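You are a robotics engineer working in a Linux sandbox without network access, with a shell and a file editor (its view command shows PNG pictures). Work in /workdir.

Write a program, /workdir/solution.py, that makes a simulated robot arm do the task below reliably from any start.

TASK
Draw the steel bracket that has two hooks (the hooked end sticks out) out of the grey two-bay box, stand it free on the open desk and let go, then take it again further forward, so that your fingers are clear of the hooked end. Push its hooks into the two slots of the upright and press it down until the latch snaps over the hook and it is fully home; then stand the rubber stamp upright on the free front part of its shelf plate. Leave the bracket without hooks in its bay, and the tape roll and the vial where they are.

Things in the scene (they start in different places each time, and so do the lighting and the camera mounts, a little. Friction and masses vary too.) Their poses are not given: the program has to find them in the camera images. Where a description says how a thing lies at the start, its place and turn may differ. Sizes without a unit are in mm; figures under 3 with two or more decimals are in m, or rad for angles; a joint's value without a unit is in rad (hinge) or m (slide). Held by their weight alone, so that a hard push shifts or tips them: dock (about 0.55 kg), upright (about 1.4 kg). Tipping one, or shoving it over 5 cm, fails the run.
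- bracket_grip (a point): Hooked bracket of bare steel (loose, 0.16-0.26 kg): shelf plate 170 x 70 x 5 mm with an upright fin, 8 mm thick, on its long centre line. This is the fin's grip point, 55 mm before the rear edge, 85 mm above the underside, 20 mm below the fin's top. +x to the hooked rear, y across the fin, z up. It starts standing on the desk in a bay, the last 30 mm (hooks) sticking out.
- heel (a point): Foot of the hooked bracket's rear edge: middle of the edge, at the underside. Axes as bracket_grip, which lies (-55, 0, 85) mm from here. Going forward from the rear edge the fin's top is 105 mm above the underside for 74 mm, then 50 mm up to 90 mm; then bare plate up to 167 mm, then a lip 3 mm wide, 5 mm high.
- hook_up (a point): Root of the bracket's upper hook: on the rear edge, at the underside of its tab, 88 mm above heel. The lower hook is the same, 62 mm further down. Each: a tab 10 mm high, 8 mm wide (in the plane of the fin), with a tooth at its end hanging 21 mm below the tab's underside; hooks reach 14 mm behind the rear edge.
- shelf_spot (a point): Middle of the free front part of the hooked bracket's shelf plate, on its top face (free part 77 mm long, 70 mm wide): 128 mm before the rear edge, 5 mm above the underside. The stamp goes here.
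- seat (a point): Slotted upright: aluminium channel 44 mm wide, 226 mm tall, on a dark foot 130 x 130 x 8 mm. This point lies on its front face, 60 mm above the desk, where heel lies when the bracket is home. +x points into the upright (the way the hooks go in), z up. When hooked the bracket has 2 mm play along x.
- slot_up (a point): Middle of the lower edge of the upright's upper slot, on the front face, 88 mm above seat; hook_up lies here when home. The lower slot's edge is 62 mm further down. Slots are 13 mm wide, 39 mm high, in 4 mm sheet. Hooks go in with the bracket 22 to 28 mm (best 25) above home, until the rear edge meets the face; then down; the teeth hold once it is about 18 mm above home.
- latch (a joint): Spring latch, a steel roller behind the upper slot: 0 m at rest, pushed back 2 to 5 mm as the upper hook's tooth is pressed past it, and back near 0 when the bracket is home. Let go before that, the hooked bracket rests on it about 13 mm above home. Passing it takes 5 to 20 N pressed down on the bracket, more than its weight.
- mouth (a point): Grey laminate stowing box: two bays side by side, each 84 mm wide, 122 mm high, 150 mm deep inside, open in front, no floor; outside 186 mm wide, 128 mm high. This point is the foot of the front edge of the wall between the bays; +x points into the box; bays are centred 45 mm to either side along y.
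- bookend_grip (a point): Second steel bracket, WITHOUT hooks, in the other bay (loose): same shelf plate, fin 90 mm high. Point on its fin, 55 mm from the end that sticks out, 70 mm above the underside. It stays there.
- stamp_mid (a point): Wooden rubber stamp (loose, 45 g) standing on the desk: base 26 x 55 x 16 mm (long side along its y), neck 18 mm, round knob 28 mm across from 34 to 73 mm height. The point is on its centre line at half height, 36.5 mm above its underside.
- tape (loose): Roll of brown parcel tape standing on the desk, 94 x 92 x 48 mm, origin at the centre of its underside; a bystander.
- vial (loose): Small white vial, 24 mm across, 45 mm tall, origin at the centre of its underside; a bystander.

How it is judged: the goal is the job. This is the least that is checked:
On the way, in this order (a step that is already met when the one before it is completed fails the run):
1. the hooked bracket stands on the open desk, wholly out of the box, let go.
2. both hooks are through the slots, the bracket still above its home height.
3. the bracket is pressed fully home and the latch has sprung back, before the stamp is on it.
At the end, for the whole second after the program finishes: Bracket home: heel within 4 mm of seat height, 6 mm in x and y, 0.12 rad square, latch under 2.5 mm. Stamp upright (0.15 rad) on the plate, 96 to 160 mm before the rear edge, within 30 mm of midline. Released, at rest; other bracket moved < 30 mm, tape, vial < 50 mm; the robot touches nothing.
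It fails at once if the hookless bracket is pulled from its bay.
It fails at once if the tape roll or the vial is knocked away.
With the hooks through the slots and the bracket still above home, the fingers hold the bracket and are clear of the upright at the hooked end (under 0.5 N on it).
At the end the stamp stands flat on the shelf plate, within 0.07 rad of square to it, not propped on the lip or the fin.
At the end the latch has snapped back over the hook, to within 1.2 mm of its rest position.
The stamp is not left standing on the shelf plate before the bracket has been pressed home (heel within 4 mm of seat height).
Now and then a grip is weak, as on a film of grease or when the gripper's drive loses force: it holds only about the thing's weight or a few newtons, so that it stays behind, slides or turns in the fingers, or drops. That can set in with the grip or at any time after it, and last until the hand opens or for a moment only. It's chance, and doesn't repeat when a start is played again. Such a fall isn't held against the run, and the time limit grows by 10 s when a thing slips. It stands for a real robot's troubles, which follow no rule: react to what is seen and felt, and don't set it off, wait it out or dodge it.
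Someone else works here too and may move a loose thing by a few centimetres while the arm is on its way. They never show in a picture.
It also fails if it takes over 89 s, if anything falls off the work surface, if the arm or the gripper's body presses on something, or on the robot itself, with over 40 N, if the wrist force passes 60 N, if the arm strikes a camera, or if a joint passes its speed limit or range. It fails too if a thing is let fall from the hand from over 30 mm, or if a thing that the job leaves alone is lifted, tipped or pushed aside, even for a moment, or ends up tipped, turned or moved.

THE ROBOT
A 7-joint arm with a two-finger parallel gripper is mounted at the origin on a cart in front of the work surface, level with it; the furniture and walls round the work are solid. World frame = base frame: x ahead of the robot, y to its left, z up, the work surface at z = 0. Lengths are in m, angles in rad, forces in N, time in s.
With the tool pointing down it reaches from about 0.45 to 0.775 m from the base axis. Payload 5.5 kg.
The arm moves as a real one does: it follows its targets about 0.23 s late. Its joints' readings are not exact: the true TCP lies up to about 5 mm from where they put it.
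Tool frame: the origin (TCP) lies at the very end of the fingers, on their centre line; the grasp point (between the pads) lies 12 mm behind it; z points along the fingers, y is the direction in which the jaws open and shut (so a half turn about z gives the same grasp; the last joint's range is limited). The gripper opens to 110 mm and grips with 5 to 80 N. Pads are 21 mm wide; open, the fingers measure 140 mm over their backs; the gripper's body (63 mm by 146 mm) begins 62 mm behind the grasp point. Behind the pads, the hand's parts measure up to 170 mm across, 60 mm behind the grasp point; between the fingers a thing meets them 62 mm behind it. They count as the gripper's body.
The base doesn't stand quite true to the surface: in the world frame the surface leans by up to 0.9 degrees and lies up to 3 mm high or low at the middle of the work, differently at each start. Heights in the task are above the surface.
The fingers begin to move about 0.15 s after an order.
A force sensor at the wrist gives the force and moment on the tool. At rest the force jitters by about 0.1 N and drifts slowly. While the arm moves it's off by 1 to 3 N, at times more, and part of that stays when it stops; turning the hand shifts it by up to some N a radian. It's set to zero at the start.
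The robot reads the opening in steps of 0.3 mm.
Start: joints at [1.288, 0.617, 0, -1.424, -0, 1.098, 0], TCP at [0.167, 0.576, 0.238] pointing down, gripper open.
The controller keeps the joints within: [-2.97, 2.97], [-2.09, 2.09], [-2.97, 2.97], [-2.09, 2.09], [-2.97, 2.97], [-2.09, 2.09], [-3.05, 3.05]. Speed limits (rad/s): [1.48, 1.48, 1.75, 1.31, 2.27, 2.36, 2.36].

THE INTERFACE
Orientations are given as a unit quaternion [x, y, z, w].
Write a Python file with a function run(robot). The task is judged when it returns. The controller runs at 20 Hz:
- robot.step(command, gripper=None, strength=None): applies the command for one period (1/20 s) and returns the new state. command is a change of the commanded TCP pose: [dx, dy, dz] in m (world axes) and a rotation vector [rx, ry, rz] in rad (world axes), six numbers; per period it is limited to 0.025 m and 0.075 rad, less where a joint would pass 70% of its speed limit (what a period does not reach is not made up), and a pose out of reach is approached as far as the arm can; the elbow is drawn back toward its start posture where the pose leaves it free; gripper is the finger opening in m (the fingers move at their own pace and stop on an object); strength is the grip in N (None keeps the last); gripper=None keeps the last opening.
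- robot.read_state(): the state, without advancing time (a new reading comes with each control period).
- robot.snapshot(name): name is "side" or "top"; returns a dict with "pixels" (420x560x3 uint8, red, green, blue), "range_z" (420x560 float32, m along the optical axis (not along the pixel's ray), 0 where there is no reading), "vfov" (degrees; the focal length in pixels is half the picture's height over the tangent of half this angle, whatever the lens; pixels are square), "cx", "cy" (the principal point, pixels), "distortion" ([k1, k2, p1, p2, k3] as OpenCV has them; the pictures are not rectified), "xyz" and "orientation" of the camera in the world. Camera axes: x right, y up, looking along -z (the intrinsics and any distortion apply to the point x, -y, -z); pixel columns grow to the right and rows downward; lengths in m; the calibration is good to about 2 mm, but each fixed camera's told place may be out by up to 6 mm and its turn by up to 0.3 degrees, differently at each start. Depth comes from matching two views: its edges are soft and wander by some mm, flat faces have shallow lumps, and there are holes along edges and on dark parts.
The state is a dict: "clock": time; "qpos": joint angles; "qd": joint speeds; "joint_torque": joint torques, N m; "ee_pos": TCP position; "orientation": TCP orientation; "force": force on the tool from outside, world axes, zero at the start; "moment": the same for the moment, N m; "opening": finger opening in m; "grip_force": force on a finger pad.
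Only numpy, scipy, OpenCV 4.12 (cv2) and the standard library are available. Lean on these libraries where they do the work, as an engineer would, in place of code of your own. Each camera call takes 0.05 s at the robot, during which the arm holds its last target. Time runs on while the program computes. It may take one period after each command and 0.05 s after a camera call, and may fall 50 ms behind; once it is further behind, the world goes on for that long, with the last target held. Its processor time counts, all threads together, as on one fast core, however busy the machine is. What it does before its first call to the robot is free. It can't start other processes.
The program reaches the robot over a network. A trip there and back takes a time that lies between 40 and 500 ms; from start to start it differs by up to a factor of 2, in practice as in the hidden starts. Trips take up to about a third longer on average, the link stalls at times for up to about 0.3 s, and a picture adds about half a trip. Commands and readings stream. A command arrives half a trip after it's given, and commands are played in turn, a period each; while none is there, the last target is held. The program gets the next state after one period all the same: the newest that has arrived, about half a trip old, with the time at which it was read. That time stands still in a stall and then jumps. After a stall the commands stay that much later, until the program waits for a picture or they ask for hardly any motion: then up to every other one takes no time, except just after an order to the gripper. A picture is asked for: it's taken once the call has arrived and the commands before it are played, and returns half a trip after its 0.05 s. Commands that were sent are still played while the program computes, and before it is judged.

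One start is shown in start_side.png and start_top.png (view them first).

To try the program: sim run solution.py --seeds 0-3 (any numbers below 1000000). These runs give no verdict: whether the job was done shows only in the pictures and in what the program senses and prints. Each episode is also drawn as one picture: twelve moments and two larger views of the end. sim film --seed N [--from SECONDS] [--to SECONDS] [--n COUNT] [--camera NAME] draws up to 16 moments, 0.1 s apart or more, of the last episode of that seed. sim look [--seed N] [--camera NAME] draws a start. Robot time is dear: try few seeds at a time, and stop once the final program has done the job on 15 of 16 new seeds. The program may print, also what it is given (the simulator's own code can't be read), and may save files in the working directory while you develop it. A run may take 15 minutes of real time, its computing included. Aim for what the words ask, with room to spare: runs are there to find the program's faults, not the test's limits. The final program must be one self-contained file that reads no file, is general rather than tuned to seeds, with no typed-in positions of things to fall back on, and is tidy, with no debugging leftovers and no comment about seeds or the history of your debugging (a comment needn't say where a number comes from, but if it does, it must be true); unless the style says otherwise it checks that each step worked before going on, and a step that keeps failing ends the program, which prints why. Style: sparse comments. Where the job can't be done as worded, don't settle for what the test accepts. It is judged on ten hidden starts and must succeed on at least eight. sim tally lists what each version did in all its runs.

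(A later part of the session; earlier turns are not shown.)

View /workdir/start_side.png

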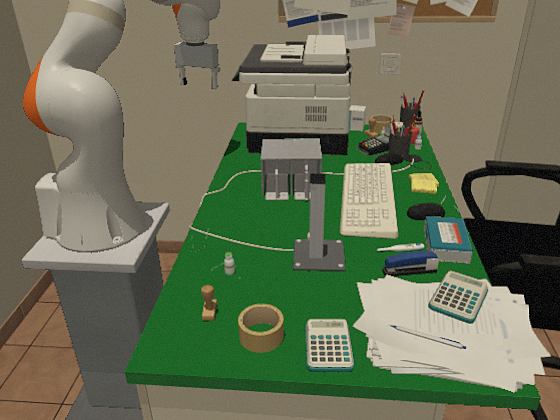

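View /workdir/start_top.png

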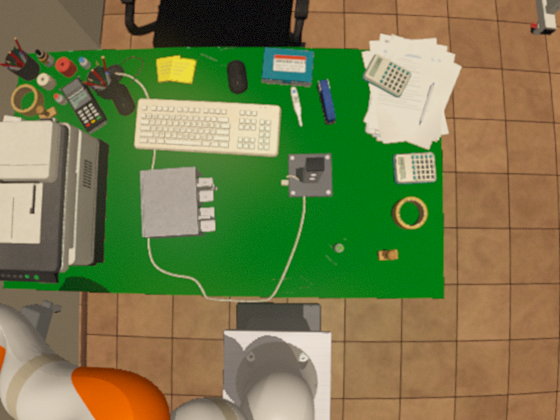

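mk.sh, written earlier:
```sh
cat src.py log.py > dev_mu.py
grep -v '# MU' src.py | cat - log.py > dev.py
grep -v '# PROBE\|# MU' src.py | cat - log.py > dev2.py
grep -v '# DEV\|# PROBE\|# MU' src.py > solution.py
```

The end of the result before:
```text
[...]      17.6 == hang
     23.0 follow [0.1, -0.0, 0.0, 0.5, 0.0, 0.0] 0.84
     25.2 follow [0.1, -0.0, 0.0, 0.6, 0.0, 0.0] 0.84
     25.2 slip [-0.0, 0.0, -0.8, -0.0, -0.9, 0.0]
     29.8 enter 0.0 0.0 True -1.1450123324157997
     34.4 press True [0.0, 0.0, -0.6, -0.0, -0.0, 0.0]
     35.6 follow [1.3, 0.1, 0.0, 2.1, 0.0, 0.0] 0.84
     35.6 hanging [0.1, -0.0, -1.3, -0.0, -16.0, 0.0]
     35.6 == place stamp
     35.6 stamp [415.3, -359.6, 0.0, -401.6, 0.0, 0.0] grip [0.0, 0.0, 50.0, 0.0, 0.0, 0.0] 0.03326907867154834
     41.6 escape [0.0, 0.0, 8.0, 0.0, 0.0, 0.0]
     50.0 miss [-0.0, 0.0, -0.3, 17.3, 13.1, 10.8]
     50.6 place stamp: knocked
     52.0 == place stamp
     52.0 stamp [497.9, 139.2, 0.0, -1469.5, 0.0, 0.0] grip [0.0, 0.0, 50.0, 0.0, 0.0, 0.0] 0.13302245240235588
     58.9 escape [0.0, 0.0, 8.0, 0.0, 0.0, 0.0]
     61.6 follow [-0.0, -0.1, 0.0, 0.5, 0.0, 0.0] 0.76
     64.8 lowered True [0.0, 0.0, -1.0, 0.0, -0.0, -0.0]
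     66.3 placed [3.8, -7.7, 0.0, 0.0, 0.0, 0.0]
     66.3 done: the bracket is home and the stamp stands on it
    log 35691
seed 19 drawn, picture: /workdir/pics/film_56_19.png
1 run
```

```bash
cd /workdir && cat mk.sh && wc -l src.py && sed -n 1,520p src.py
```

```bash
cd /workdir && sed -n 520,1100p src.py
```

```text
cat src.py log.py > dev_mu.py
grep -v '# MU' src.py | cat - log.py > dev.py
grep -v '# PROBE\|# MU' src.py | cat - log.py > dev2.py
grep -v '# DEV\|# PROBE\|# MU' src.py > solution.py
(cat dev2.py; echo "HOLD=7; COND=lambda st: 0.02<st['opening']<0.03 and st['grip_force']>5 and st['ee_pos'][2]>0.125 and st['clock']>30"; cat inj.py) > dev_ds.py
(cat dev2.py; echo "HOLD=7; COND=lambda st: st['opening']<0.01 and st['grip_force']>75 and st['ee_pos'][2]>0.15 and st['ee_pos'][1]<-0.08"; cat inj.py) > dev_db.py
cat dev2.py knock.py > dev_k.py
1144 src.py
"""Hang the hooked bracket on the slotted upright and stand the stamp on its shelf.

Poses are arrays (x, y, z, yaw, pitch, roll) in the desk frame: the top camera's idea of the world,
levelled so that the desk is z = 0. Things are found roughly by depth, then measured by their
outlines against the green desk. The arm is tied to that frame by seeing its finger pads, and by
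seeing where it has stood the bracket.
"""
from collections import Counter
from functools import cached_property, lru_cache
from itertools import product

import cv2
import numpy as np
from scipy import ndimage
from scipy.optimize import least_squares
from scipy.spatial import KDTree
from scipy.spatial.transform import Rotation

cv2.setNumThreads(1)

MM = 0.001
X, Y, Z, YAW, PITCH, ROLL = range(6)


class Failure(Exception):
    pass


# ---------------------------------------------------------------- geometry

def block(xs, ys, zs):
    return np.array(list(product(xs, ys, zs))) * MM


def cone(*rings):
    turn = np.linspace(0, 2 * np.pi, 12, endpoint=False)
    return np.array([(r * np.cos(a), r * np.sin(a), z) for r, z in rings for a in turn]) * MM


# Shapes are lists of convex parts. Origins: heel, middle of the foot, mouth, middle of the base.
PLATE = block((-170, 0), (-35, 35), (0, 5))
BRACKET = [PLATE,
           block((-170, -167), (-35, 35), (0, 10)),
           block((-74, 0), (-4, 4), (5, 105)),
           block((-90, -74), (-4, 4), (5, 50)),
           block((0, 14), (-4, 4), (67, 98)),
           block((0, 14), (-4, 4), (5, 36))]
FOOT = [block((-65, 65), (-65, 65), (0, 8))]
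BOX = [block((0, 158), (-93, 93), (0, 128))]
STAMP = [block((-13, 13), (-27.5, 27.5), (0, 16)),
         cone((9, 16), (9, 34)),
         cone((9, 34), (14, 64), (10, 72))]

COLUMN = block((0, 32), (-22, 22), (-60, 166))  # from the seat

BAY = 0.045
FIN = 0.008
KNOB = 0.027
KNOB_HEIGHT = 0.055
SEAT_ON_FOOT = (-0.025, 0, 0.06)
SHELF_ON_BRACKET = (-0.128, 0, 0.005)
ENTRY_HEIGHT = 0.025
LATCH_HEIGHT = 0.013


def turn_of(pose):
    return Rotation.from_euler("ZYX", pose[YAW:])


def to_desk(pose, points):
    return turn_of(pose).apply(points) + pose[:3]


def to_local(pose, points):
    return (points - pose[:3]) @ turn_of(pose).as_matrix()


def compose(pose, local):
    return np.r_[to_desk(pose, local[:3]), (turn_of(pose) * turn_of(local)).as_euler("ZYX")]


def relative(pose, other):
    """`other` in the frame of `pose`."""
    return np.r_[to_local(pose, other[:3]), (turn_of(pose).inv() * turn_of(other)).as_euler("ZYX")]


def inverse(pose):
    return relative(pose, np.zeros(6))


def offset(x=0.0, y=0.0, z=0.0, yaw=0.0, pitch=0.0, roll=0.0):
    return np.array([x, y, z, yaw, pitch, roll], float)


def shifted(pose, *args, **kwargs):
    return compose(pose, offset(*args, **kwargs))


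def on_desk(xy, yaw):
    return offset(xy[X], xy[Y], yaw=yaw)


def at_z(pose, z):
    return np.r_[pose[:Z], z, pose[YAW:]]


def apart(a, b):
    return np.linalg.norm(a[..., :2] - b[:2], axis=-1)


def wrap(angle, period):
    return (angle + period / 2) % period - period / 2


def hand_shape(opening):
    half = opening / 2 / MM + 15
    return [block((-10.5, 10.5), (-half, half), (0, 70)), block((-32, 32), (-82, 82), (70, 150))]


def gap(points, shape, pose):
    """Least distance from the points to the shape's parts or to the space above them."""
    local = to_local(pose, points)
    return min(np.linalg.norm(local - np.clip(local, part.min(0), [*part.max(0)[:2], np.inf]), axis=1).min(initial=1)
               for part in shape)


def top_faces(shape, pose):
    faces = [product(*np.linspace(part.min(0), part.max(0), 15).T[:2], [part[:, Z].max()]) for part in shape]
    return to_desk(pose, np.vstack([list(face) for face in faces]))


def lying_stamp(on_end):
    """The toppled stamp, knob towards +x, on a long side or an end of its base: tilt and shape."""
    tilt, height = (np.radians(103), 0.027) if on_end else (np.pi / 2, 0.013)
    turn = Rotation.from_euler("YZ", [tilt, np.pi / 2 * on_end])
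    return tilt, [turn.apply(part) + [-KNOB_HEIGHT, 0, height] for part in STAMP]


def in_box(box, bracket):
    plate = to_local(box, to_desk(bracket, PLATE))
    return np.any((plate[:, X] > -0.01) & (abs(plate[:, Y]) < 0.093))


def exposed(box, bracket):
    """The bracket's shape as far as it can be seen outside the box."""
    length = 0.012 - relative(box, bracket)[X] if in_box(box, bracket) else 1.0
    return [np.maximum(part, [-length, -1, -1]) for part in BRACKET if part[:, X].max() > -length]


# ---------------------------------------------------------------- vision

GREEN = 0.25
# Red less half the green changes little with shadow, on the desk or on a thing.
EDGE_MIX = np.array([1.0, -0.5, 0.0])
FLAT = offset(0.02, 0.02, yaw=0.3)
IN_BAY = offset(0.02, 0.02, yaw=0.004)
IN_JAWS = offset(x=0.02, z=0.02, pitch=0.3)


@lru_cache
def pixel_rays(shape, matrix, distortion):
    grid = np.indices(shape, np.float32)[::-1].reshape(2, -1).T
    flat = cv2.undistortPoints(grid[:, None].copy(), np.reshape(matrix, (3, 3)), np.array(distortion))
    return np.dstack([flat.reshape(*shape, 2), np.ones(shape, np.float32)])


def greenness(rgb):
    return (rgb[..., 1] - np.maximum(rgb[..., 0], rgb[..., 2])) / (rgb[..., 1] + 8)


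class View:
    """The mean of some pictures from one camera; `level` and `shift` take world to desk frame."""

    def __init__(self, shots, level=Rotation.identity(), shift=0.0):
        shot = shots[0]
        self.rgb = np.mean([s["pixels"] for s in shots], axis=0, dtype=np.float32)
        ranges = np.array([s["range_z"] for s in shots])
        with np.errstate(invalid="ignore"):
            self.depth = ranges.sum(0) / (ranges > 0).sum(0, dtype=np.float32)
        focal = len(self.rgb) / 2 / np.tan(np.radians(shot["vfov"]) / 2)
        self.matrix = np.array([[focal, 0, shot["cx"]], [0, focal, shot["cy"]], [0, 0, 1]])
        self.distortion = np.array(shot["distortion"], float)
        self.turn = (level * Rotation.from_quat(shot["orientation"])).as_matrix() * [1, -1, -1]
        self.eye = level.apply(shot["xyz"]) + shift

    @cached_property
    def rays(self):
        rays = pixel_rays(self.depth.shape, tuple(self.matrix.flat), tuple(self.distortion))
        return cv2.transform(rays, self.turn)

    @cached_property
    def cloud(self):
        return self.rays * self.depth[..., None] + self.eye.astype(np.float32)

    @cached_property
    def green(self):
        return greenness(self.rgb) > GREEN

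    @cached_property
    def wooden(self):
        red, green, blue = np.moveaxis(self.rgb, 2, 0)
        return (red > 1.08 * green) & (red > 1.45 * blue)

    @cached_property
    def within_reach(self):
        radius = np.hypot(self.cloud[..., X], self.cloud[..., Y])
        return (radius > 0.3) & (radius < 0.85) & (self.cloud[..., X] > 0.2)

    def layer(self, low, high):
        return self.within_reach & (self.cloud[..., Z] > low) & (self.cloud[..., Z] < high)

    def inside(self, pose, xs, ys, zs=(-1, 1)):
        """Mask of the pixels that lie in a box given in the frame of `pose`."""
        low, high = np.transpose([xs, ys, zs])
        local = to_local(pose, self.cloud[self.within_reach])
        mask = self.within_reach.copy()
        mask[self.within_reach] = ((local > low) & (local < high)).all(1)
        return mask

    def at_height(self, mask, height):
        """Where the masked pixels lie if they are at the given height."""
        rays = self.rays[mask]
        return self.eye + rays * (height - self.eye[Z]) / rays[:, Z:]

    def project(self, points):
        local = (points - self.eye) @ self.turn
        return cv2.projectPoints(local, np.zeros(3), np.zeros(3), self.matrix, self.distortion)[0][:, 0]

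    def silhouette(self, shape, pose):
        mask = np.zeros(self.depth.shape, np.uint8)
        for part in shape:
            corners = self.project(to_desk(pose, part)).round().astype(np.int32)
            cv2.fillConvexPoly(mask, cv2.convexHull(corners), 1)
        return mask > 0

    def sample(self, pixels):
        return cv2.remap(self.rgb, pixels.astype(np.float32), None, cv2.INTER_LINEAR)

    def outline(self, shape, pose):
        """Points along the shape's outline, with their pixels and outward normals."""
        points, normals, hulls = [], [], []
        for part in shape:
            corners = self.project(to_desk(pose, part)).astype(np.float32)
            hull = cv2.convexHull(corners, returnPoints=False)[:, 0]
            hulls.append(corners[hull])
            for a, b in zip(hull, np.roll(hull, -1)):
                along = corners[b] - corners[a]
                length = np.linalg.norm(along)
                count = int(length / 1.5)
                share = (np.arange(count)[:, None] + 0.5) / max(count, 1)
                points.append(part[a] + share * (part[b] - part[a]))
                normals.append(np.tile([along[1], -along[0]], (count, 1)) / length)
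        points, normals = np.vstack(points), np.vstack(normals)
        pixels = self.project(to_desk(pose, points))
        free = [all(cv2.pointPolygonTest(hull, beyond, False) < 0 for hull in hulls)
                for beyond in (pixels + 1.5 * normals).tolist()]
        return points[free], pixels[free], normals[free]

    def edges(self, pixels, normals, reach):
        """How far along each normal the green of the desk begins (NaN if not within reach)."""
        def profile(steps):
            return self.sample(pixels[:, None] + steps[..., None] * normals[:, None])

        steps = np.arange(-reach - 1, reach + 1.1, 0.5)
        green = greenness(profile(steps[None])) > GREEN
        starts = ~green[:, :-3] & ~green[:, 1:-2] & green[:, 2:-1] & green[:, 3:]
        middles = steps[1:-2] + 0.25
        found = middles[np.argmin(np.where(starts, abs(middles), np.inf), axis=1)]
        window = np.linspace(-2, 2, 9)
        for _ in range(2):
            signal = profile(found[:, None] + window) @ EDGE_MIX
            span = signal[:, 0] - signal[:, -1]
            cover = np.clip((signal - signal[:, -1:]) / np.maximum(span, 1)[:, None], 0, 1)
            found = found + np.trapezoid(cover, window) + window[0]
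        return np.where(starts.any(1) & (span > 15), found, np.nan)


def robust_solve(rows, wanted, scale):
    return least_squares(lambda x: rows @ x - wanted, np.zeros(rows.shape[1]), lambda x: rows.copy(),
                         loss="cauchy", f_scale=scale, xtol=1e-4, ftol=1e-4)


def fit_outline(view, shape, guess, leeway, reaches=(4, 2, 1.5)):
    """Fit a shape's outline against the green desk. `leeway` is the doubt in each of the guess's
    own axes (0: fixed). Returns the pose and the share of the outline that was matched."""
    axes = np.diag(leeway)[leeway > 0]
    change = np.zeros(len(axes))
    for reach in reaches:
        pose = compose(guess, change @ axes)
        points, pixels, normals = view.outline(shape, pose)
        gaps = view.edges(pixels, normals, reach)
        seen = np.isfinite(gaps)
        nudged = [view.project(to_desk(compose(pose, 0.01 * axis), points)) for axis in axes]
        slopes = ((np.array(nudged) - pixels) * normals).sum(2).T / 0.01
        # The last unknown is a swell all round: bright things look larger than they are.
        rows = np.vstack([np.c_[slopes, np.full(len(gaps), 0.2)][seen], 0.3 * np.eye(len(axes) + 1)])
        fit = robust_solve(rows, np.r_[gaps[seen], -0.3 * change, 0], max(reach / 4, 0.5))
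        change = change + fit.x[:-1]
    return compose(guess, change @ axes), np.sum(abs(fit.fun[:seen.sum()]) < 0.7) / len(gaps)


def best_fit(view, shape, guesses, least, leeway=FLAT):
    """The best fitting pose, or None if no guess leads to a match of at least that share."""
    fits = [fit_outline(view, shape, guess, leeway) for guess in guesses]
    pose, share = max(fits, key=lambda fit: fit[1], default=(None, 0))
    print("   fit", len(shape), len(guesses), round(share, 2))  # DEV
    return pose if share >= least else None


def required(pose, name):
    if pose is None:
        raise Failure(f"cannot see {name}")
    return pose


def blobs(mask, least):
    labels, _ = ndimage.label(mask, np.ones((3, 3)))
    return [labels == i for i in np.flatnonzero(np.bincount(labels.flat) >= least) if i]


def rectangle(points):
    """Centre, long side, short side and direction of the long side."""
    centre, (a, b), degrees = cv2.minAreaRect(points[:, :2].astype(np.float32))
    return np.array(centre), max(a, b), min(a, b), np.radians(degrees + (90 if b > a else 0))


def fit_desk(view):
    """Normal of the desk and a point on it."""
    points = view.cloud[ndimage.binary_erosion(view.green, iterations=3) & view.layer(-0.03, 0.03)][::7]
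    if len(points) < 300:
        raise Failure("cannot see the desk")
    middle = points[:, :2].mean(0)
    a, b, height = robust_solve(np.c_[points[:, :2] - middle, np.ones(len(points))], points[:, Z], 3 * MM).x
    return np.array([-a, -b, 1]), np.r_[middle, height]


def find_foot(top):
    """The upright's foot, +x into the slotted face, which is the one turned to the robot."""
    guesses = []
    for cap in blobs(top.layer(0.21, 0.24), 60):
        centre, long, short, yaw = rectangle(top.at_height(cap, 0.226))
        if long < 0.07 and short > 0.025:
            outward = np.arctan2(centre[Y], centre[X])
            yaw = outward + wrap(yaw - outward, np.pi / 2)
            guesses += [shifted(on_desk(centre, yaw + turn), 0.009) for turn in (-0.12, 0, 0.12)]
    return best_fit(top, FOOT, guesses, 0.7)


def find_box(top):
    """The box's mouth: the long side that has steel standing before it."""
    def steel_before(mouth):
        print("   steel", np.sum(top.inside(mouth, (-0.035, -0.01), (-0.08, 0.08), (-0.01, 0.11)) & ~top.green))  # DEV
        return np.sum(top.inside(mouth, (-0.035, -0.01), (-0.08, 0.08), (-0.01, 0.11)) & ~top.green)

    guesses = []
    for roof in blobs(ndimage.binary_opening(top.layer(0.118, 0.138), iterations=2), 1500):
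        centre, long, short, yaw = rectangle(top.at_height(roof, 0.128))
        if abs(long - 0.186) < 0.025 and abs(short - 0.156) < 0.025:
            mouths = [shifted(on_desk(centre, yaw + side), -0.079) for side in (-np.pi / 2, np.pi / 2)]
            guesses.append(max(mouths, key=steel_before))
    return best_fit(top, BOX, guesses, 0.3)


def find_hooked_bay(top, box):
    """The bay in which a hook, not the green desk, shows just behind the plate."""
    def green_behind(bay):
        guess = shifted(box, -0.03, bay, yaw=np.pi)
        plate = fit_outline(top, exposed(box, guess)[:1], guess, IN_BAY)[0]
        hook = top.project(to_desk(plate, block((8, 11), (-1.5, 1.5), (15,))))
        return greenness(top.sample(hook[None])).mean()

    difference = green_behind(-BAY) - green_behind(BAY)
    if abs(difference) < 0.15:
        raise Failure("cannot tell which bracket has the hooks")
    return np.sign(difference) * BAY


def find_bracket(top, box, bay, seat):
    """The hooked bracket standing on the desk, in its bay or out of it, or None."""
    others = (top.inside(box, (-0.006, 0.2), (-0.11, 0.11))
              | top.inside(box, (-0.06, 0), (-bay - 0.03, -bay + 0.03))
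              | top.inside(seat, (-0.006, 0.08), (-0.04, 0.04))
              | ndimage.binary_dilation(top.cloud[..., Z] > 0.14, iterations=3))
    guesses = []
    for fin in blobs(top.layer(0.055, 0.12) & ~others, 15):
        centre, long, short, yaw = rectangle(top.at_height(fin, 0.1))
        local = to_local(box, top.cloud[fin])
        if -0.015 < local[:, X].max() < 0 and abs(np.median(local[:, Y]) - bay) < 0.02:
            guess = shifted(box, local[:, X].min() + 0.011, bay, yaw=np.pi)
            return best_fit(top, exposed(box, guess), [guess], 0.25, IN_BAY)
        if 0.06 < long < 0.13 and short < 0.04:
            guesses += [shifted(on_desk(centre, yaw + turn), 0.03) for turn in (0, np.pi)]
    return best_fit(top, BRACKET, guesses, 0.35)


def find_stamp(top):
    """The stamp standing on the desk, or None."""
    guesses = []
    for knob in blobs(top.wooden & top.layer(0.056, 0.09), 9):
        centre, long, _, _ = rectangle(top.at_height(knob, 0.07))
        if long < 0.045:
            guesses += [on_desk(centre, yaw) for yaw in np.arange(6) * np.pi / 6]
    return best_fit(top, STAMP, guesses, 0.55)


def find_lying_stamp(top, tape):
    """Pose (at the knob), tilt and shape of the stamp lying on the desk, outside the mask `tape`."""
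    fits = []
    for wood, on_end in product(blobs(top.wooden & top.layer(-0.01, 0.065) & ~tape, 60), (False, True)):
        tilt, shape = lying_stamp(on_end)
        centre = top.at_height(wood, 0.025).mean(0)
        for yaw in np.linspace(-np.pi, np.pi, 12, endpoint=False) if wood.sum() < 400 else []:
            pose, share = fit_outline(top, shape, shifted(on_desk(centre, yaw), 0.024), FLAT)
            fits.append((share, pose, tilt, shape))
    share, *found = max(fits, key=lambda fit: fit[0], default=(0,))
    print("lying", sorted([np.round([f[0], f[1][YAW], f[2]], 2).tolist() for f in fits])[::-1][:6])  # DEV
    return required(found if share > 0.5 else None, "the stamp standing or lying free")


def tape_mask(top):
    rolls = blobs(top.wooden & top.layer(-0.01, 0.065), 300)
    return ndimage.binary_dilation(sum(rolls, np.zeros_like(top.green)))


def find_stamp_on(view, shelf):
    """The stamp standing on the shelf, placed by its knob and taken to lie across it, or None."""
    knob = view.wooden & view.inside(shelf, (-0.06, 0.05), (-0.055, 0.055), (0.055, 0.085))
    if knob.sum() < 12:
        return None
    x, y, _ = np.median(to_local(shelf, view.cloud[knob]), axis=0)
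    return shifted(shelf, x, y)


def changed_share(before, after, shape, pose):
    """How much of the shape's place in the picture has turned to or from desk green."""
    place = before.silhouette(shape, pose)
    around = ndimage.binary_dilation(place, iterations=2)
    return np.sum(abs(greenness(before.rgb[around]) - greenness(after.rgb[around])) > 0.3) / place.sum()


def pad_offset(side, hand, opening):
    """How far along the jaw axis the pads, two thin dark lines, are from where the arm puts them."""
    shifts = np.arange(-15, 15.1, 0.5) * MM
    nearer = 0.006 * np.sign(to_local(hand, side.eye)[X])
    pads = np.array(list(product([nearer], np.array([-1, 1]) * (opening / 2 + 0.002), np.linspace(0.005, 0.025, 6))))
    pixels = np.array([side.project(to_desk(hand, pads + [0, shift, 0])) for shift in shifts])
    left, middle, right = (side.sample(pixels + [du, 0]).mean(2) for du in (-2, 0, 2))
    darkness = np.maximum(np.minimum(left, right) - middle, 0).mean(1)
    print("   pads", shifts[darkness.argmax()] * 1000, darkness.max().round(1))  # DEV
    return shifts[darkness.argmax()] if darkness.max() > 12 else 0.0


class Cameras:
    """Both cameras, brought into the desk frame by the desk's plane, the upright and the box."""

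    def __init__(self, robot):
        self.robot = robot
        self.frames = {}
        shots = {name: [robot.snapshot(name) for _ in range(2)] for name in ("top", "side")}
        for name in shots:
            normal, point = fit_desk(View(shots[name]))
            level = Rotation.align_vectors([0, 0, 1], normal)[0]
            self.frames[name] = level, point * [1, 1, 0] - level.apply(point)
        self.first_top = View(shots["top"], *self.frames["top"])
        self.foot = required(find_foot(self.first_top), "the upright")
        self.box = required(find_box(self.first_top), "the box")

        level, shift = self.frames["side"]
        side = View(shots["side"], level, shift)
        foot = fit_outline(side, FOOT, self.foot, FLAT, (8, 4, 2, 1.5))[0]
        box = fit_outline(side, BOX, self.box + offset(*(foot - self.foot)[:2]), offset(0.01, 0.01))[0]
        turn = Rotation.align_vectors((self.box - self.foot)[:3], (box - foot)[:3])[0]
        self.frames["side"] = turn * level, turn.apply(shift - foot[:3]) + self.foot[:3]
        self.first_side = View(shots["side"], *self.frames["side"])

    def view(self, name, count=1):
        return View([self.robot.snapshot(name) for _ in range(count)], *self.frames[name])

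    def world_to_desk(self):
        """Both cameras' estimates of the transform, averaged at the box."""
        level = Rotation.concatenate([level for level, _ in self.frames.values()]).mean([0.6, 0.4])
        box = np.mean([turn.apply(self.box[:3] - shift, inverse=True)
                       for turn, shift in self.frames.values()], axis=0)
        return level, self.box[:3] - level.apply(box)


# ---------------------------------------------------------------- motion

PERIOD = 0.05
FINGERS_DOWN = Rotation.from_euler("y", np.pi)
WRIST = 0.284
EASY_GRIP = 14
LEAST_RADIUS = 0.43


def shortfall(hand):
    """How much too close to the robot's base the wrist would be."""
    return max(LEAST_RADIUS - np.linalg.norm(to_desk(hand, [0, 0, WRIST])[:2]), 0)


def both_ways(most):
    return [sign * size for size in np.linspace(0, most, 12) for sign in (1, -1)]


class Arm:
    """Moves the hand in the desk frame. A hand pose has z up the fingers and y across the jaws."""

    def __init__(self, robot, level, shift):
        self.robot, self.level, self.shift = robot, level, shift
        self.state = robot.read_state()
        self.sent = self.reading
        self.least_opening = None

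    @property
    def reading(self):
        return np.array(self.state["ee_pos"]), Rotation.from_quat(self.state["orientation"])

    def in_desk(self, position, turn):
        return np.r_[self.level.apply(position) + self.shift,
                     (self.level * turn * FINGERS_DOWN).as_euler("ZYX")]
```

```text
                     (self.level * turn * FINGERS_DOWN).as_euler("ZYX")]

    @property
    def target(self):
        return self.in_desk(*self.sent)

    @property
    def pose(self):
        return self.in_desk(*self.reading)

    @property
    def force(self):
        return self.level.apply(self.state["force"])

    def correct(self, sideways):
        """Take in that the hand is really this much further along its jaw axis."""
        self.shift = self.shift + turn_of(self.target).apply([0, sideways, 0])

    def step(self, pose=None, **grip):
        command = np.zeros(6)
        if pose is not None:
            goal = (self.level.apply(pose[:3] - self.shift, inverse=True),
                    self.level.inv() * turn_of(pose) * FINGERS_DOWN)
            command = np.r_[goal[0] - self.sent[0], (goal[1] * self.sent[1].inv()).as_rotvec()]
            self.sent = goal
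        self.state = self.robot.step(command, **grip)
        if self.least_opening and self.state["opening"] < self.least_opening:
            self.least_opening = None
            raise Failure("it slipped out of the fingers")

    def lag(self):
        """Distance from the target, 0.1 m counted for each radian."""
        return np.linalg.norm(relative(self.target, self.pose) * [1, 1, 1, 0.1, 0.1, 0.1])

    def settle(self, close=0.4 * MM):
        """Wait until the hand is on its target or has stopped short of it."""
        history = []
        while self.lag() > close and len(history) < 40:
            self.step()
            history.append((self.state["clock"], self.lag()))
            recent = [lag for clock, lag in history if clock > self.state["clock"] - 0.3]
            if self.state["clock"] > history[0][0] + 0.6 and len(recent) > 3 and np.ptp(recent) < 0.15 * MM:
                return

    def path(self, goals, speeds):
        """Poses, a period apart, from the target through the goals, corners and ends rounded off."""
        poses = np.array([self.target, *goals])
        legs = np.diff(poses, axis=0)
        # Tilting the hand swings the wrist, which asks far more of the joints than a turn does.
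        travel = np.linalg.norm(legs[:, :3], axis=1) + 1.2 * WRIST * np.linalg.norm(legs[:, PITCH:], axis=1)
        times = np.maximum(travel / speeds, abs(legs[:, YAW]) / np.minimum(1.2, 7 * np.array(speeds)))
        times = np.r_[0, np.cumsum(times + 1e-6)]
        window = np.hanning(9 if np.max(speeds) > 0.05 else 5)[1:-1]
        ticks = np.arange(2 - len(window), times[-1] / PERIOD + len(window)) * PERIOD
        return np.transpose([np.convolve(np.interp(ticks, times, axis), window / window.sum(), "valid")
                             for axis in poses.T])

    def move(self, *goals, speed=0.25, close=0.4 * MM):
        rest = self.force
        for _ in range(3):
            for pose in self.path(goals, speed):
                self.step(pose)
                if np.linalg.norm(self.force - rest) > 15 + np.linalg.norm(rest):
                    self.step(self.pose)
                    raise Failure("the hand ran into something")
            self.settle(close)
            if self.lag() < max(close, 0.6 * MM):
                return
            print("miss", relative(self.target, self.pose))  # DEV
            # The controller dropped part of a command: start again from where the arm is.
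            self.sent = self.reading
            goals, speed = goals[-1:], np.min(speed)
        if np.linalg.norm((goals[-1] - self.pose)[:3]) > 3 * MM:
            raise Failure("the arm cannot reach its goal")

    def push(self, *legs):
        """Move along legs (goal, speed, force limit) that lie in one line. On meeting a leg's
        limit, stop, take back the overshoot and return True."""
        direction = legs[-1][0][:3] - self.target[:3]
        direction /= np.linalg.norm(direction)
        goals, speeds, limits = zip(*legs)
        ends = [goal[:3] @ direction for goal in goals[:-1]]
        rest = self.force
        for pose in [*self.path(goals, speeds), *[goals[-1]] * 20]:
            self.step(pose)
            here = self.pose
            if (rest - self.force) @ direction > limits[np.searchsorted(ends, here[:3] @ direction)]:
                self.step(pose - offset(*direction) * ((pose - here)[:3] @ direction))
                for _ in range(6):
                    self.step()
                return True
            if np.linalg.norm((goals[-1] - here)[:3]) < 0.4 * MM:
                break
        return False

    def grip(self, opening, strength=None):
        self.least_opening = None
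        first = self.state["opening"]
        self.step(gripper=opening, strength=strength)
        history = []
        while abs(self.state["opening"] - opening) > 2 * MM and len(history) < 40:
            self.step()
            history.append((self.state["clock"], self.state["opening"]))
            recent = [width for clock, width in history if clock > self.state["clock"] - 0.16]
            if abs(recent[-1] - first) > 2 * MM and len(recent) > 2 and np.ptp(recent) < 0.4 * MM:
                break
        return self.state["opening"]

    def grasp(self, width, margin, strength, lift):
        """Close on a thing and raise it a little; put it back if the grip is felt to be weak."""
        opening = self.grip(0.0, strength)
        if abs(opening - width) > margin:
            raise Failure(f"the fingers closed to {opening / MM:.0f} mm, not {width / MM:.0f} mm")
        self.least_opening = width / 2
        if not lift:
            return
        start = self.target
        self.move(start + offset(z=lift), speed=0.03, close=1.5 * MM)
        if self.state["grip_force"] < 0.6 * strength:
            self.step(strength=EASY_GRIP)
            self.push((start, 0.012, 2))
            raise Failure("the grip is weak")


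# ---------------------------------------------------------------- the job

FRONT_GRIP = offset(x=-0.053, z=0.077)
FIN_OPENING = 0.045
KNOB_OPENING = 0.056
STANDOFF = -0.055
# Found by touch: the top camera puts the slots a little to the right of where they are,
# and the side camera sees the held bracket a little too low.
SLOT_BIAS = 1.3 * MM
HEIGHT_BIAS = 1.5 * MM
CARRY_HEIGHT = 0.093
OVER_UPRIGHT = 0.245
SLANT = np.pi / 4
TRIES = 4
# Sideways and upward offsets at which the hooks are offered to the slots.
SEARCH = np.array([(0, 0), (3, 0), (-3, 0), (0, 3), (0, -3), (6, 0), (-6, 0)]) * MM


class Job:
    def __init__(self, robot):
        self.cameras = cameras = Cameras(robot)
        self.top, self.side = cameras.first_top, cameras.first_side
        self.box = cameras.box
        self.note_foot(cameras.foot)
        self.bay = find_hooked_bay(self.top, self.box)
        self.bracket = required(find_bracket(self.top, self.box, self.bay, self.seat), "the hooked bracket")
        self.arm = Arm(robot, *cameras.world_to_desk())
        self.calibrated = self.stamp_placed = False
        self.hanging = None  # the bracket's pose from the seat, once it is on the upright
        self.suspect = np.full(6, np.inf)
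        print("seat", self.seat, "box", self.box, "bracket", self.bracket)  # DEV

    @property
    def seat(self):
        return shifted(self.foot, *SEAT_ON_FOOT)

    @property
    def home(self):
        return self.hanging is not None and self.hanging[Z] < 3 * MM

    @property
    def shelf(self):
        return shifted(shifted(self.seat, pitch=self.hanging[PITCH]), *SHELF_ON_BRACKET)

    def next_step(self):
        if self.home:
            return None if self.stamp_placed else self.place_stamp
        if self.hanging is not None:
            return self.press_again
        if not self.calibrated:
            return self.stand_free
        return self.move_stamp_aside if self.stamp_in_the_way() else self.hang

    def do(self):
        self.swing_in()
        failures = Counter()
        while step := self.next_step():
            name = step.__name__.replace("_", " ")
            print("==", name)  # DEV
            try:
                step()
            except Failure as why:
                failures[name] += 1
                print(f"{name}: {why}")
                if failures[name] == TRIES:
                    raise Failure(f"'{name}' failed {TRIES} times") from why
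                self.recover()

    def recover(self):
        self.arm.grip(max(FIN_OPENING, self.arm.state["opening"]))
        if self.home:
            self.look(over_box=True)
        else:
            self.locate_bracket()

    # Looking

    def swing_in(self):
        """Leave the start pose on a tight arc, inside the tall things at the desk's end."""
        start = self.arm.target
        angles = np.linspace(np.arctan2(start[Y], start[X]), np.arctan2(self.box[Y], self.box[X]), 5)
        yaws = np.linspace(start[YAW], self.bracket[YAW], 6)
        self.arm.step(gripper=FIN_OPENING)
        self.arm.move(*[offset(0.46 * np.cos(a), 0.46 * np.sin(a), start[Z], yaw)
                        for a, yaw in zip(angles[:-1], yaws)], speed=[0.2, 0.3, 0.3, 0.3], close=np.inf)

    def look(self, over_box):
        """Picture the desk with the hand out of the way: over the box, or before the upright."""
        here = self.arm.target
        if over_box:
            x, y, z = *self.box[:2] * max(1, 0.52 / np.linalg.norm(self.box[:2])), 0.2
        else:
            x, y, z = *shifted(self.seat, -0.12)[:2], 0.3
        clear = max(here[Z], OVER_UPRIGHT if apart(here, self.seat) < 0.12 else 0.16)
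        self.arm.move(at_z(here, clear), offset(x, y, z, here[YAW]), close=0.01)
        self.top, self.side = self.cameras.view("top", 2), self.cameras.view("side")
        if over_box and (foot := find_foot(self.top)) is not None:
            print("foot", relative(self.foot, foot))  # DEV
            self.note_foot(foot)
        else:
            self.follow_upright(self.side)
        if not over_box and (box := find_box(self.top)) is not None and apart(box, self.box) < 0.08:
            print("box", relative(self.box, box))  # DEV
            self.box = box

    def note_foot(self, foot):
        self.foot = foot
        self.foot_from_side, self.foot_share = fit_outline(self.side, FOOT, foot, FLAT)

    def follow_upright(self, side):
        """Keep up with the upright while the arm hides it from the top camera. True if it moved."""
        before = self.foot_from_side
        now = best_fit(side, FOOT, [before], 0.85 * self.foot_share)
        if now is None:
            guesses = [shifted(before, *xy) for xy in product(np.linspace(-0.04, 0.04, 5), (-0.03, 0, 0.03))]
            now = best_fit(side, FOOT, guesses, 0.6 * self.foot_share)
        print("follow", None if now is None else relative(before, now), round(self.foot_share, 2))  # DEV
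        if now is None or apart(now, before) < 1.5 * MM:
            return False
        self.foot, self.foot_from_side = compose(now, relative(before, self.foot)), now
        return True

    def locate_bracket(self):
        near_box = in_box(shifted(self.box, -0.05), self.bracket) and self.hanging is None
        for over_box in (not near_box, near_box):
            self.look(over_box)
            shelved = self.top.inside(self.seat, (-0.16, -0.1), (-0.03, 0.03), (-0.01, 0.025)).sum() > 200
            self.hanging = self.see_hanging(self.side) if shelved else None
            if self.hanging is not None:
                return
            if (found := find_bracket(self.top, self.box, self.bay, self.seat)) is not None:
                self.bracket = found
                return
        raise Failure("cannot see the hooked bracket standing or hanging anywhere")

    def see_hanging(self, side):
        """The bracket's pose from the seat if it hangs at home or on the latch, else None."""
        pose = best_fit(side, BRACKET, [self.seat, shifted(self.seat, z=LATCH_HEIGHT)], 0.4, IN_JAWS)
        if pose is None:
            return None
        local = relative(self.seat, pose)
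        print("hanging", local)  # DEV
        return local if abs(local[X]) < 0.006 and -0.006 < local[Z] < 0.019 and abs(local[PITCH]) < 0.1 else None

    def see_grip(self, side, grip):
        """The grip as it now is (the bracket can only slide and pitch in the fingers), or None."""
        hand = self.arm.pose
        pose = best_fit(side, BRACKET, [compose(hand, inverse(grip))], 0.55, IN_JAWS)
        if pose is None:
            slips = [offset(z=z, pitch=pitch) for z, pitch in product((0, -0.012, -0.024), (-0.15, 0, 0.15))]
            guesses = [compose(compose(hand, slip), inverse(grip)) for slip in slips]
            pose = best_fit(side, BRACKET, guesses, 0.4, IN_JAWS)
        return None if pose is None else relative(pose, hand)

    # Handling

    def take(self, pose, shape, grip, hover, opening, via=()):
        """Lower the open hand round a thing, unless the side camera shows that it has been moved.
        Returns the grip, which is pitched if the arm's reach needs it."""
        arm = self.arm
        hand = min((shifted(compose(pose, grip), pitch=pitch) for pitch in both_ways(0.3)), key=shortfall)
        arm.step(gripper=opening)
        arm.move(*via, at_z(hand, pose[Z] + hover), close=1.2 * MM)
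        side = self.cameras.view("side")
        print("change", changed_share(self.side, side, shape, pose))  # DEV
        if changed_share(self.side, side, shape, pose) > 0.2 and apart(pose, self.suspect) > 0.004:
            self.suspect = pose
            raise Failure("it has been moved")
        if not self.calibrated and in_box(self.box, pose):
            arm.correct(pad_offset(side, arm.pose, arm.state["opening"]))
            arm.move(at_z(hand, pose[Z] + hover), speed=0.05, close=np.inf)
        if arm.push((hand, 0.055, 6)):
            raise Failure("the fingers met something on the way down")
        return relative(pose, hand)

    def free_spot(self, start):
        """Where to stand the bracket: facing the upright, near it, with a clear way from `start`."""
        top, seat = self.top, self.seat
        own = top.inside(self.bracket, (-0.183, 0.027), (-0.043, 0.043))
        clutter = ndimage.binary_opening(~top.green, np.ones((2, 2))) & top.layer(-0.02, 0.24) & ~own
        tree = KDTree(top.cloud[clutter][:, :2])
        rim = np.array(list(product(np.linspace(-0.17, 0.01, 7), (-0.035, 0, 0.035), [0])))

        def crowding(poses, room):
            points = np.vstack([to_desk(pose, rim)[:, :2] for pose in poses])
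            return np.sum(np.maximum(room - tree.query(points, distance_upper_bound=room)[0], 0))

        def cost(spot):
            way = np.linspace(start, spot, 6)[1:-1]
            return apart(spot, seat) + 3 * crowding([spot], 0.035) + crowding(way, 0.025)

        spots = [at_z(shifted(seat, x, y), 0)
                 for x, y in product(np.arange(-0.15, 0.03, 0.02), np.arange(0.16, 0.3, 0.02))]
        spots = [spot for spot in spots if np.linalg.norm(compose(spot, FRONT_GRIP)[:2]) > LEAST_RADIUS + 0.04]
        return min(spots, key=cost)

    def stand_free(self):
        """Draw the bracket out by its rear end and stand it on the open desk, facing the upright."""
        arm = self.arm
        if in_box(self.box, self.bracket):
            out = -relative(self.box, self.bracket)[X]
            grip = offset(x=max(0.028 - out, -0.035), z=0.08)
            way = [shifted(self.box, -max(out, x), self.bay, z, yaw=np.pi)
                   for x, z in ((0, 0.005), (0.09, 0.007), (0.15, 0.014), (0.215, 0.014))]
            speeds = [0.02, 0.1, 0.12, 0.12]
        else:
            grip = offset(x=-0.035, z=0.08)
            way, speeds = [at_z(self.bracket, 0.014)], [0.04]
        spot = self.free_spot(way[-1])
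        print("spot", spot)  # DEV
        # The way only rises, so a bracket that sags in a weak grip is not driven into the desk.
        way += list(np.linspace(way[-1], at_z(spot, 0.018), 5)[1:])
        grip = self.take(self.bracket, exposed(self.box, self.bracket)[:1], grip, 0.15, FIN_OPENING)
        arm.grasp(FIN, 0.003, 70, lift=0.005)
        # Close to the robot's base the bracket is rolled a little, which keeps the wrist in reach.
        hands = [min((compose(shifted(pose, roll=roll), grip) for roll in both_ways(0.24)), key=shortfall)
                 for pose in way]
        try:
            arm.move(*hands, speed=speeds + [0.16] * 4, close=1.2 * MM)
        finally:
            self.bracket = compose(arm.pose, inverse(grip))
        stood = self.set_down(spot, grip)
        centred = abs(arm.state["opening"] - FIN) < 1.2 * MM
        arm.grip(FIN_OPENING)
        before = self.cameras.view("side")
        self.locate_bracket()
        # The jaws had the fin centred, so its sideways miss is the error between arm and camera.
        miss = relative(stood, self.bracket)
        print("miss", miss, changed_share(before, self.side, [PLATE], self.bracket))  # DEV
        if not centred or abs(miss[Y]) > 0.02 or abs(miss[YAW]) > 0.03 or in_box(self.box, self.bracket):
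            raise Failure("the bracket is not where it was stood")
        if changed_share(before, self.side, [PLATE], self.bracket) > 0.1:
            raise Failure("the bracket has been moved")
        arm.correct(miss[Y])
        self.calibrated = True

    def set_down(self, spot, grip):
        """Lower the bracket onto the desk, the grip eased so that the stiff arm cannot press hard."""
        arm = self.arm
        arm.step(strength=EASY_GRIP)
        touched = arm.push((compose(at_z(spot, 0.006), grip), 0.014, 4), (compose(at_z(spot, -0.006), grip), 0.005, 3))
        self.bracket = at_z(compose(arm.pose, inverse(grip)), 0)
        print("set down", touched, relative(spot, compose(arm.pose, inverse(grip))))  # DEV
        return self.bracket

    def hang(self):
        """Take the bracket further forward, put its hooks through the slots and press it home."""
        arm = self.arm
        grip = self.take(self.bracket, [PLATE], FRONT_GRIP, 0.135, FIN_OPENING)
        arm.grasp(FIN, 0.003, 80, lift=0.008)
        self.follow_upright(self.cameras.view("side"))
        x, y = relative(self.seat, self.bracket)[:2]
        way = [at_z(self.bracket, 0.015),
               shifted(self.seat, min(x, STANDOFF), np.clip(y, -0.1, 0.1), ENTRY_HEIGHT),
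               shifted(self.seat, STANDOFF, 0, ENTRY_HEIGHT)]
        arm.move(*[compose(pose, grip) for pose in way], speed=[0.06, 0.17, 0.17], close=1.2 * MM)
        entered, grip = self.enter(grip)
        seated = entered and self.press(shifted(arm.target, z=-ENTRY_HEIGHT))
        if not seated and self.see_hanging(self.cameras.view("side")) is None and self.back_out(grip):
            self.put_back(grip)
            raise Failure("the hooks did not go into the slots")
        self.let_go_of_hanging()

    def check_grip(self, side, grip):
        """Allow for a small slip and say if there was one; put the bracket back after a large one."""
        seen = self.see_grip(side, grip)
        if seen is None or np.any(abs(inverse(seen) - inverse(FRONT_GRIP))[[X, Z, PITCH]] > [0.01, 0.012, 0.08]):
            self.put_back(grip)
            raise Failure("the bracket shifted in the fingers")
        slip = compose(grip, inverse(seen)) + offset(z=HEIGHT_BIAS)
        print("slip", slip)  # DEV
        doubt = offset(x=0.001, z=0.0007, pitch=0.006)
        return relative(slip - np.clip(slip, -doubt, doubt), grip), abs(slip[Z]) > 2.5 * MM

    def enter(self, grip):
        """Push the hooks in until the rear edge meets the face, searching if they are stopped.
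        Returns whether they went in, and the grip as last seen."""
        arm = self.arm
        search = iter(SEARCH)
        for _ in SEARCH:
            side = self.cameras.view("side")
            self.follow_upright(side)
            grip, slipped = self.check_grip(side, grip)
            if slipped:
                search = iter(SEARCH)
            y, z = next(search)

            def hand(x):
                return compose(shifted(self.seat, x, SLOT_BIAS + y, ENTRY_HEIGHT + z), grip)

            arm.move(hand(-0.028), hand(-0.02), speed=[0.06, 0.025], close=1.2 * MM)
            touched = arm.push((hand(-0.01), 0.008, 1.4), (hand(-0.005), 0.012, 1.4), (hand(0.007), 0.005, 1.4))
            depth = relative(hand(0), arm.target)[X]
            print("enter", y, z, touched, depth * 1000)  # DEV
            if depth > -0.007:
                arm.move(hand(depth - 0.7 * MM), speed=0.02, close=np.inf)
                for side in (0.006, -0.006):  # PROBE
                    arm.push((shifted(hand(depth - 0.7 * MM), y=side), 0.004, 1.2))  # PROBE
                    print("side", relative(hand(0), arm.target)[Y] * 1000)  # PROBE
                    arm.move(hand(depth - 0.7 * MM), speed=0.02)  # PROBE
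                arm.correct(-y)
                return True, grip
            arm.move(hand(-0.028), speed=0.04, close=1.2 * MM)
        return False, grip

    def press(self, home):
        """Press down past the latch, gently before and after it. True if the stop is felt at home."""
        arm = self.arm
        legs = [(shifted(home, z=0.017), 0.012, 8), (shifted(home, z=0.004), 0.007, 27),
                (shifted(home, z=-0.007), 0.004, 12)]
        stopped = arm.push(*[leg for leg in legs if leg[0][Z] < arm.target[Z]])
        print("press", stopped, relative(home, arm.target))  # DEV
        return stopped and relative(home, arm.target)[Z] < 0.006

    def back_out(self, grip):
        """Take the bracket away from the upright. False if its hooks hold it there."""
        arm = self.arm
        raised = at_z(arm.target, compose(shifted(self.seat, z=ENTRY_HEIGHT), grip)[Z])
        if raised[Z] > arm.target[Z] + 0.004 and arm.push((raised, 0.015, 6)):
            return False
        return not arm.push((shifted(arm.target, -0.006), 0.008, 2), (shifted(arm.target, -0.03), 0.03, 3))

    def put_back(self, grip):
        """Return a badly held bracket to the open desk, levelled as far as the camera shows it."""
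        seen = self.see_grip(self.cameras.view("side"), grip)
        grip = grip if seen is None else seen
        aside = shifted(self.seat, STANDOFF, 0.1, ENTRY_HEIGHT)
        spot = self.free_spot(aside)
        way = [shifted(self.seat, STANDOFF, 0, ENTRY_HEIGHT), aside, at_z(spot, 0.045)]
        self.arm.move(*[compose(pose, grip) for pose in way], speed=0.15, close=1.2 * MM)
        self.set_down(spot, grip)

    def let_go_of_hanging(self):
        self.hanging = offset(z=LATCH_HEIGHT)
        self.arm.grip(FIN_OPENING)
        self.arm.move(at_z(self.arm.target, OVER_UPRIGHT), speed=0.2, close=0.03)
        side = self.cameras.view("side")
        self.follow_upright(side)
        self.hanging = required(self.see_hanging(side), "the bracket on the upright")
        if not self.home:
            print("the bracket rests on the latch")
            self.side = side

    def press_again(self):
        """Take the bracket where it rests on the latch and press it home."""
        bracket = compose(self.seat, self.hanging)
        via = [at_z(self.arm.target, OVER_UPRIGHT), at_z(compose(bracket, FRONT_GRIP), OVER_UPRIGHT)]
        self.take(bracket, [PLATE], FRONT_GRIP, 0.135, FIN_OPENING, via)
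        self.arm.grasp(FIN, 0.003, 80, lift=0)
        self.press(self.arm.target - offset(z=max(self.hanging[Z], LATCH_HEIGHT)))
        self.let_go_of_hanging()
        if not self.home:
            raise Failure("it did not pass the latch")

    # The stamp

    def clutter(self, shape, pose):
        """Points on what stands near a thing, raised a little as depth rounds off thin things."""
        own = ndimage.binary_dilation(self.top.silhouette(shape, pose), iterations=3)
        points = self.top.cloud[self.top.layer(0.012, 0.12) & ~own]
        return points[apart(points, pose) < 0.15] + [0, 0, 0.01]

    def from_shelf(self, pose):
        return gap(at_z(pose, 0.1)[None, :3], [PLATE], self.seat)

    def stamp_in_the_way(self):
        stamp = find_stamp(self.top)
        return stamp is not None and self.from_shelf(stamp) < 0.024

    def pick_stamp(self, stamp, shape, grips):
        """Take the stamp by the roomiest grip and lift it, first sideways if the shelf is over it."""
        arm, hand = self.arm, hand_shape(KNOB_OPENING)
        low = self.clutter(shape, stamp)
        fixtures = top_faces([COLUMN] + (BRACKET if self.home else []), self.seat)
        points = np.vstack([low, fixtures])
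        points = points[points[:, Z] > stamp[Z] + 0.015]

        def grip_room(grip):
            pose = compose(stamp, grip)
            short = min(shortfall(shifted(pose, pitch=pitch)) for pitch in (-0.2, 0.2))
            return min(gap(points, hand, pose), 0.012) - 0.002 * abs(grip[YAW]) - 0.5 * short

        def lift_room(pose):
            half_way = (stamp + pose) / 2
            rooms = (gap(points, shape, pose), gap(points, hand, compose(pose, grip)),
                     gap(low, shape, half_way), gap(low, hand, compose(half_way, grip)), 0.01)
            return min(rooms) - 0.05 * apart(pose, stamp) - 0.3 * shortfall(compose(pose, grip))

        grip = max(grips, key=grip_room)
        print("stamp", stamp, "grip", grip, gap(points, hand, compose(stamp, grip)))  # DEV
        if gap(points, hand, compose(stamp, grip)) < 2 * MM:
            raise Failure("there is no room for the fingers round the stamp")
        via = [at_z(arm.target, OVER_UPRIGHT), at_z(compose(stamp, grip), OVER_UPRIGHT)]
        if grip[Z] > 0.02:
            grip = self.take(stamp, shape, grip, 0.125, KNOB_OPENING, via)
        else:
            grip = self.take(stamp, shape, grip + offset(z=0.009), 0.11, KNOB_OPENING, via)
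            if arm.push((arm.target - offset(z=0.009), 0.0035, 2)):
                arm.move(arm.target + offset(z=1.5 * MM), speed=0.02)
            grip = relative(stamp, arm.target)
        arm.grasp(KNOB, 0.006, 15, lift=0.006)
        steps = np.linspace(-0.045, 0.045, 7)
        free = max((stamp + offset(x, y, 0.008) for x, y in product(steps, steps)), key=lift_room)
        print("escape", free - stamp)  # DEV
        return grip, [compose(pose, grip) for pose in (free, at_z(free, CARRY_HEIGHT))]

    def pick_standing_stamp(self, stamp):
        stamp = np.r_[stamp[:YAW], self.foot[YAW] + wrap(stamp[YAW] - self.foot[YAW], np.pi), 0, 0]
        return self.pick_stamp(stamp, STAMP, [offset(z=0.05, yaw=yaw) for yaw in both_ways(np.pi / 2)])

    def stamp_spot(self, stamp):
        """The nearest place with bare desk all round it, well away from where the shelf will be."""
        bare = ndimage.binary_closing(self.top.green, np.ones((2, 2))) | self.top.inside(stamp, (-0.03, 0.03), (-0.05, 0.05))
        tree = KDTree(self.top.at_height(~bare & ndimage.binary_dilation(bare), 0)[:, :2])
        spots = [at_z(shifted(self.seat, x, y), 0)
                 for x, y in product(np.arange(-0.3, -0.05, 0.015), np.arange(-0.25, 0.1, 0.015))]
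        spots = [spot for spot in spots if greenness(self.top.sample(self.top.project(spot[None, :3])[None])) > GREEN
                 and self.from_shelf(spot) > 0.05 and not shortfall(spot)]
        spot = max(spots, key=lambda spot: min(tree.query(spot[:2])[0], 0.06) - 0.05 * apart(spot, stamp), default=None)
        if spot is None or tree.query(spot[:2])[0] < 0.035:
            raise Failure("there is no free place for the stamp")
        return spot

    def move_stamp_aside(self):
        arm, stamp = self.arm, find_stamp(self.top)
        spot = self.stamp_spot(stamp)
        grip, way = self.pick_standing_stamp(stamp)
        print("aside", spot)  # DEV
        arm.move(*way, compose(at_z(spot, CARRY_HEIGHT), grip), compose(at_z(spot, 0.028), grip),
                 speed=[0.08, 0.2, 0.2, 0.2], close=0.005)
        self.lower_stamp(spot, grip)
        self.locate_bracket()
        if self.stamp_in_the_way():
            raise Failure("the stamp is still in the way")

    def lower_stamp(self, spot, grip, opening=0.04):
        touched = self.arm.push((compose(shifted(spot, z=0.006), grip), 0.02, 2),
                                (compose(shifted(spot, z=-0.009), grip), 0.006, 1.2))
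        print("lowered", touched, relative(spot, compose(self.arm.target, inverse(grip))))  # DEV
        self.arm.grip(opening)

    def right_stamp(self):
        """Lay the toppled stamp on the open desk with its knob outward and take it there at a
        slant, so that slanting the hand the other way stands it up. Returns the grip and the way."""
        arm = self.arm
        stamp, tilt, shape = find_lying_stamp(self.top, tape_mask(self.cameras.first_top))
        outward = np.arctan2(stamp[Y], stamp[X])
        yaw = np.clip(outward + wrap(stamp[YAW] - outward, 2 * np.pi), max(outward - 2.8, -3.05), outward + 2.8)
        grip, way = self.pick_stamp(stamp, shape, [offset(yaw=wrap(yaw - stamp[YAW], 2 * np.pi))])
        grip[YAW] = 0
        spot = on_desk(shifted(self.seat, -0.13, 0.17), 0)
        over_fin = offset(*shifted(self.seat, -0.13)[:2], 0.18, yaw / 2)
        way += [at_z(way[-1], 0.18), over_fin] if relative(self.seat, stamp)[Y] < 0.07 else []
        arm.move(*way, compose(at_z(spot, 0.12), grip), compose(at_z(spot, 0.025), grip),
                 speed=[0.08] + [0.2] * (len(way) + 1), close=0.003)
        self.lower_stamp(spot, grip, KNOB_OPENING)
        knob = at_z(spot, arm.target[Z] - grip[Z] + 0.014)
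```

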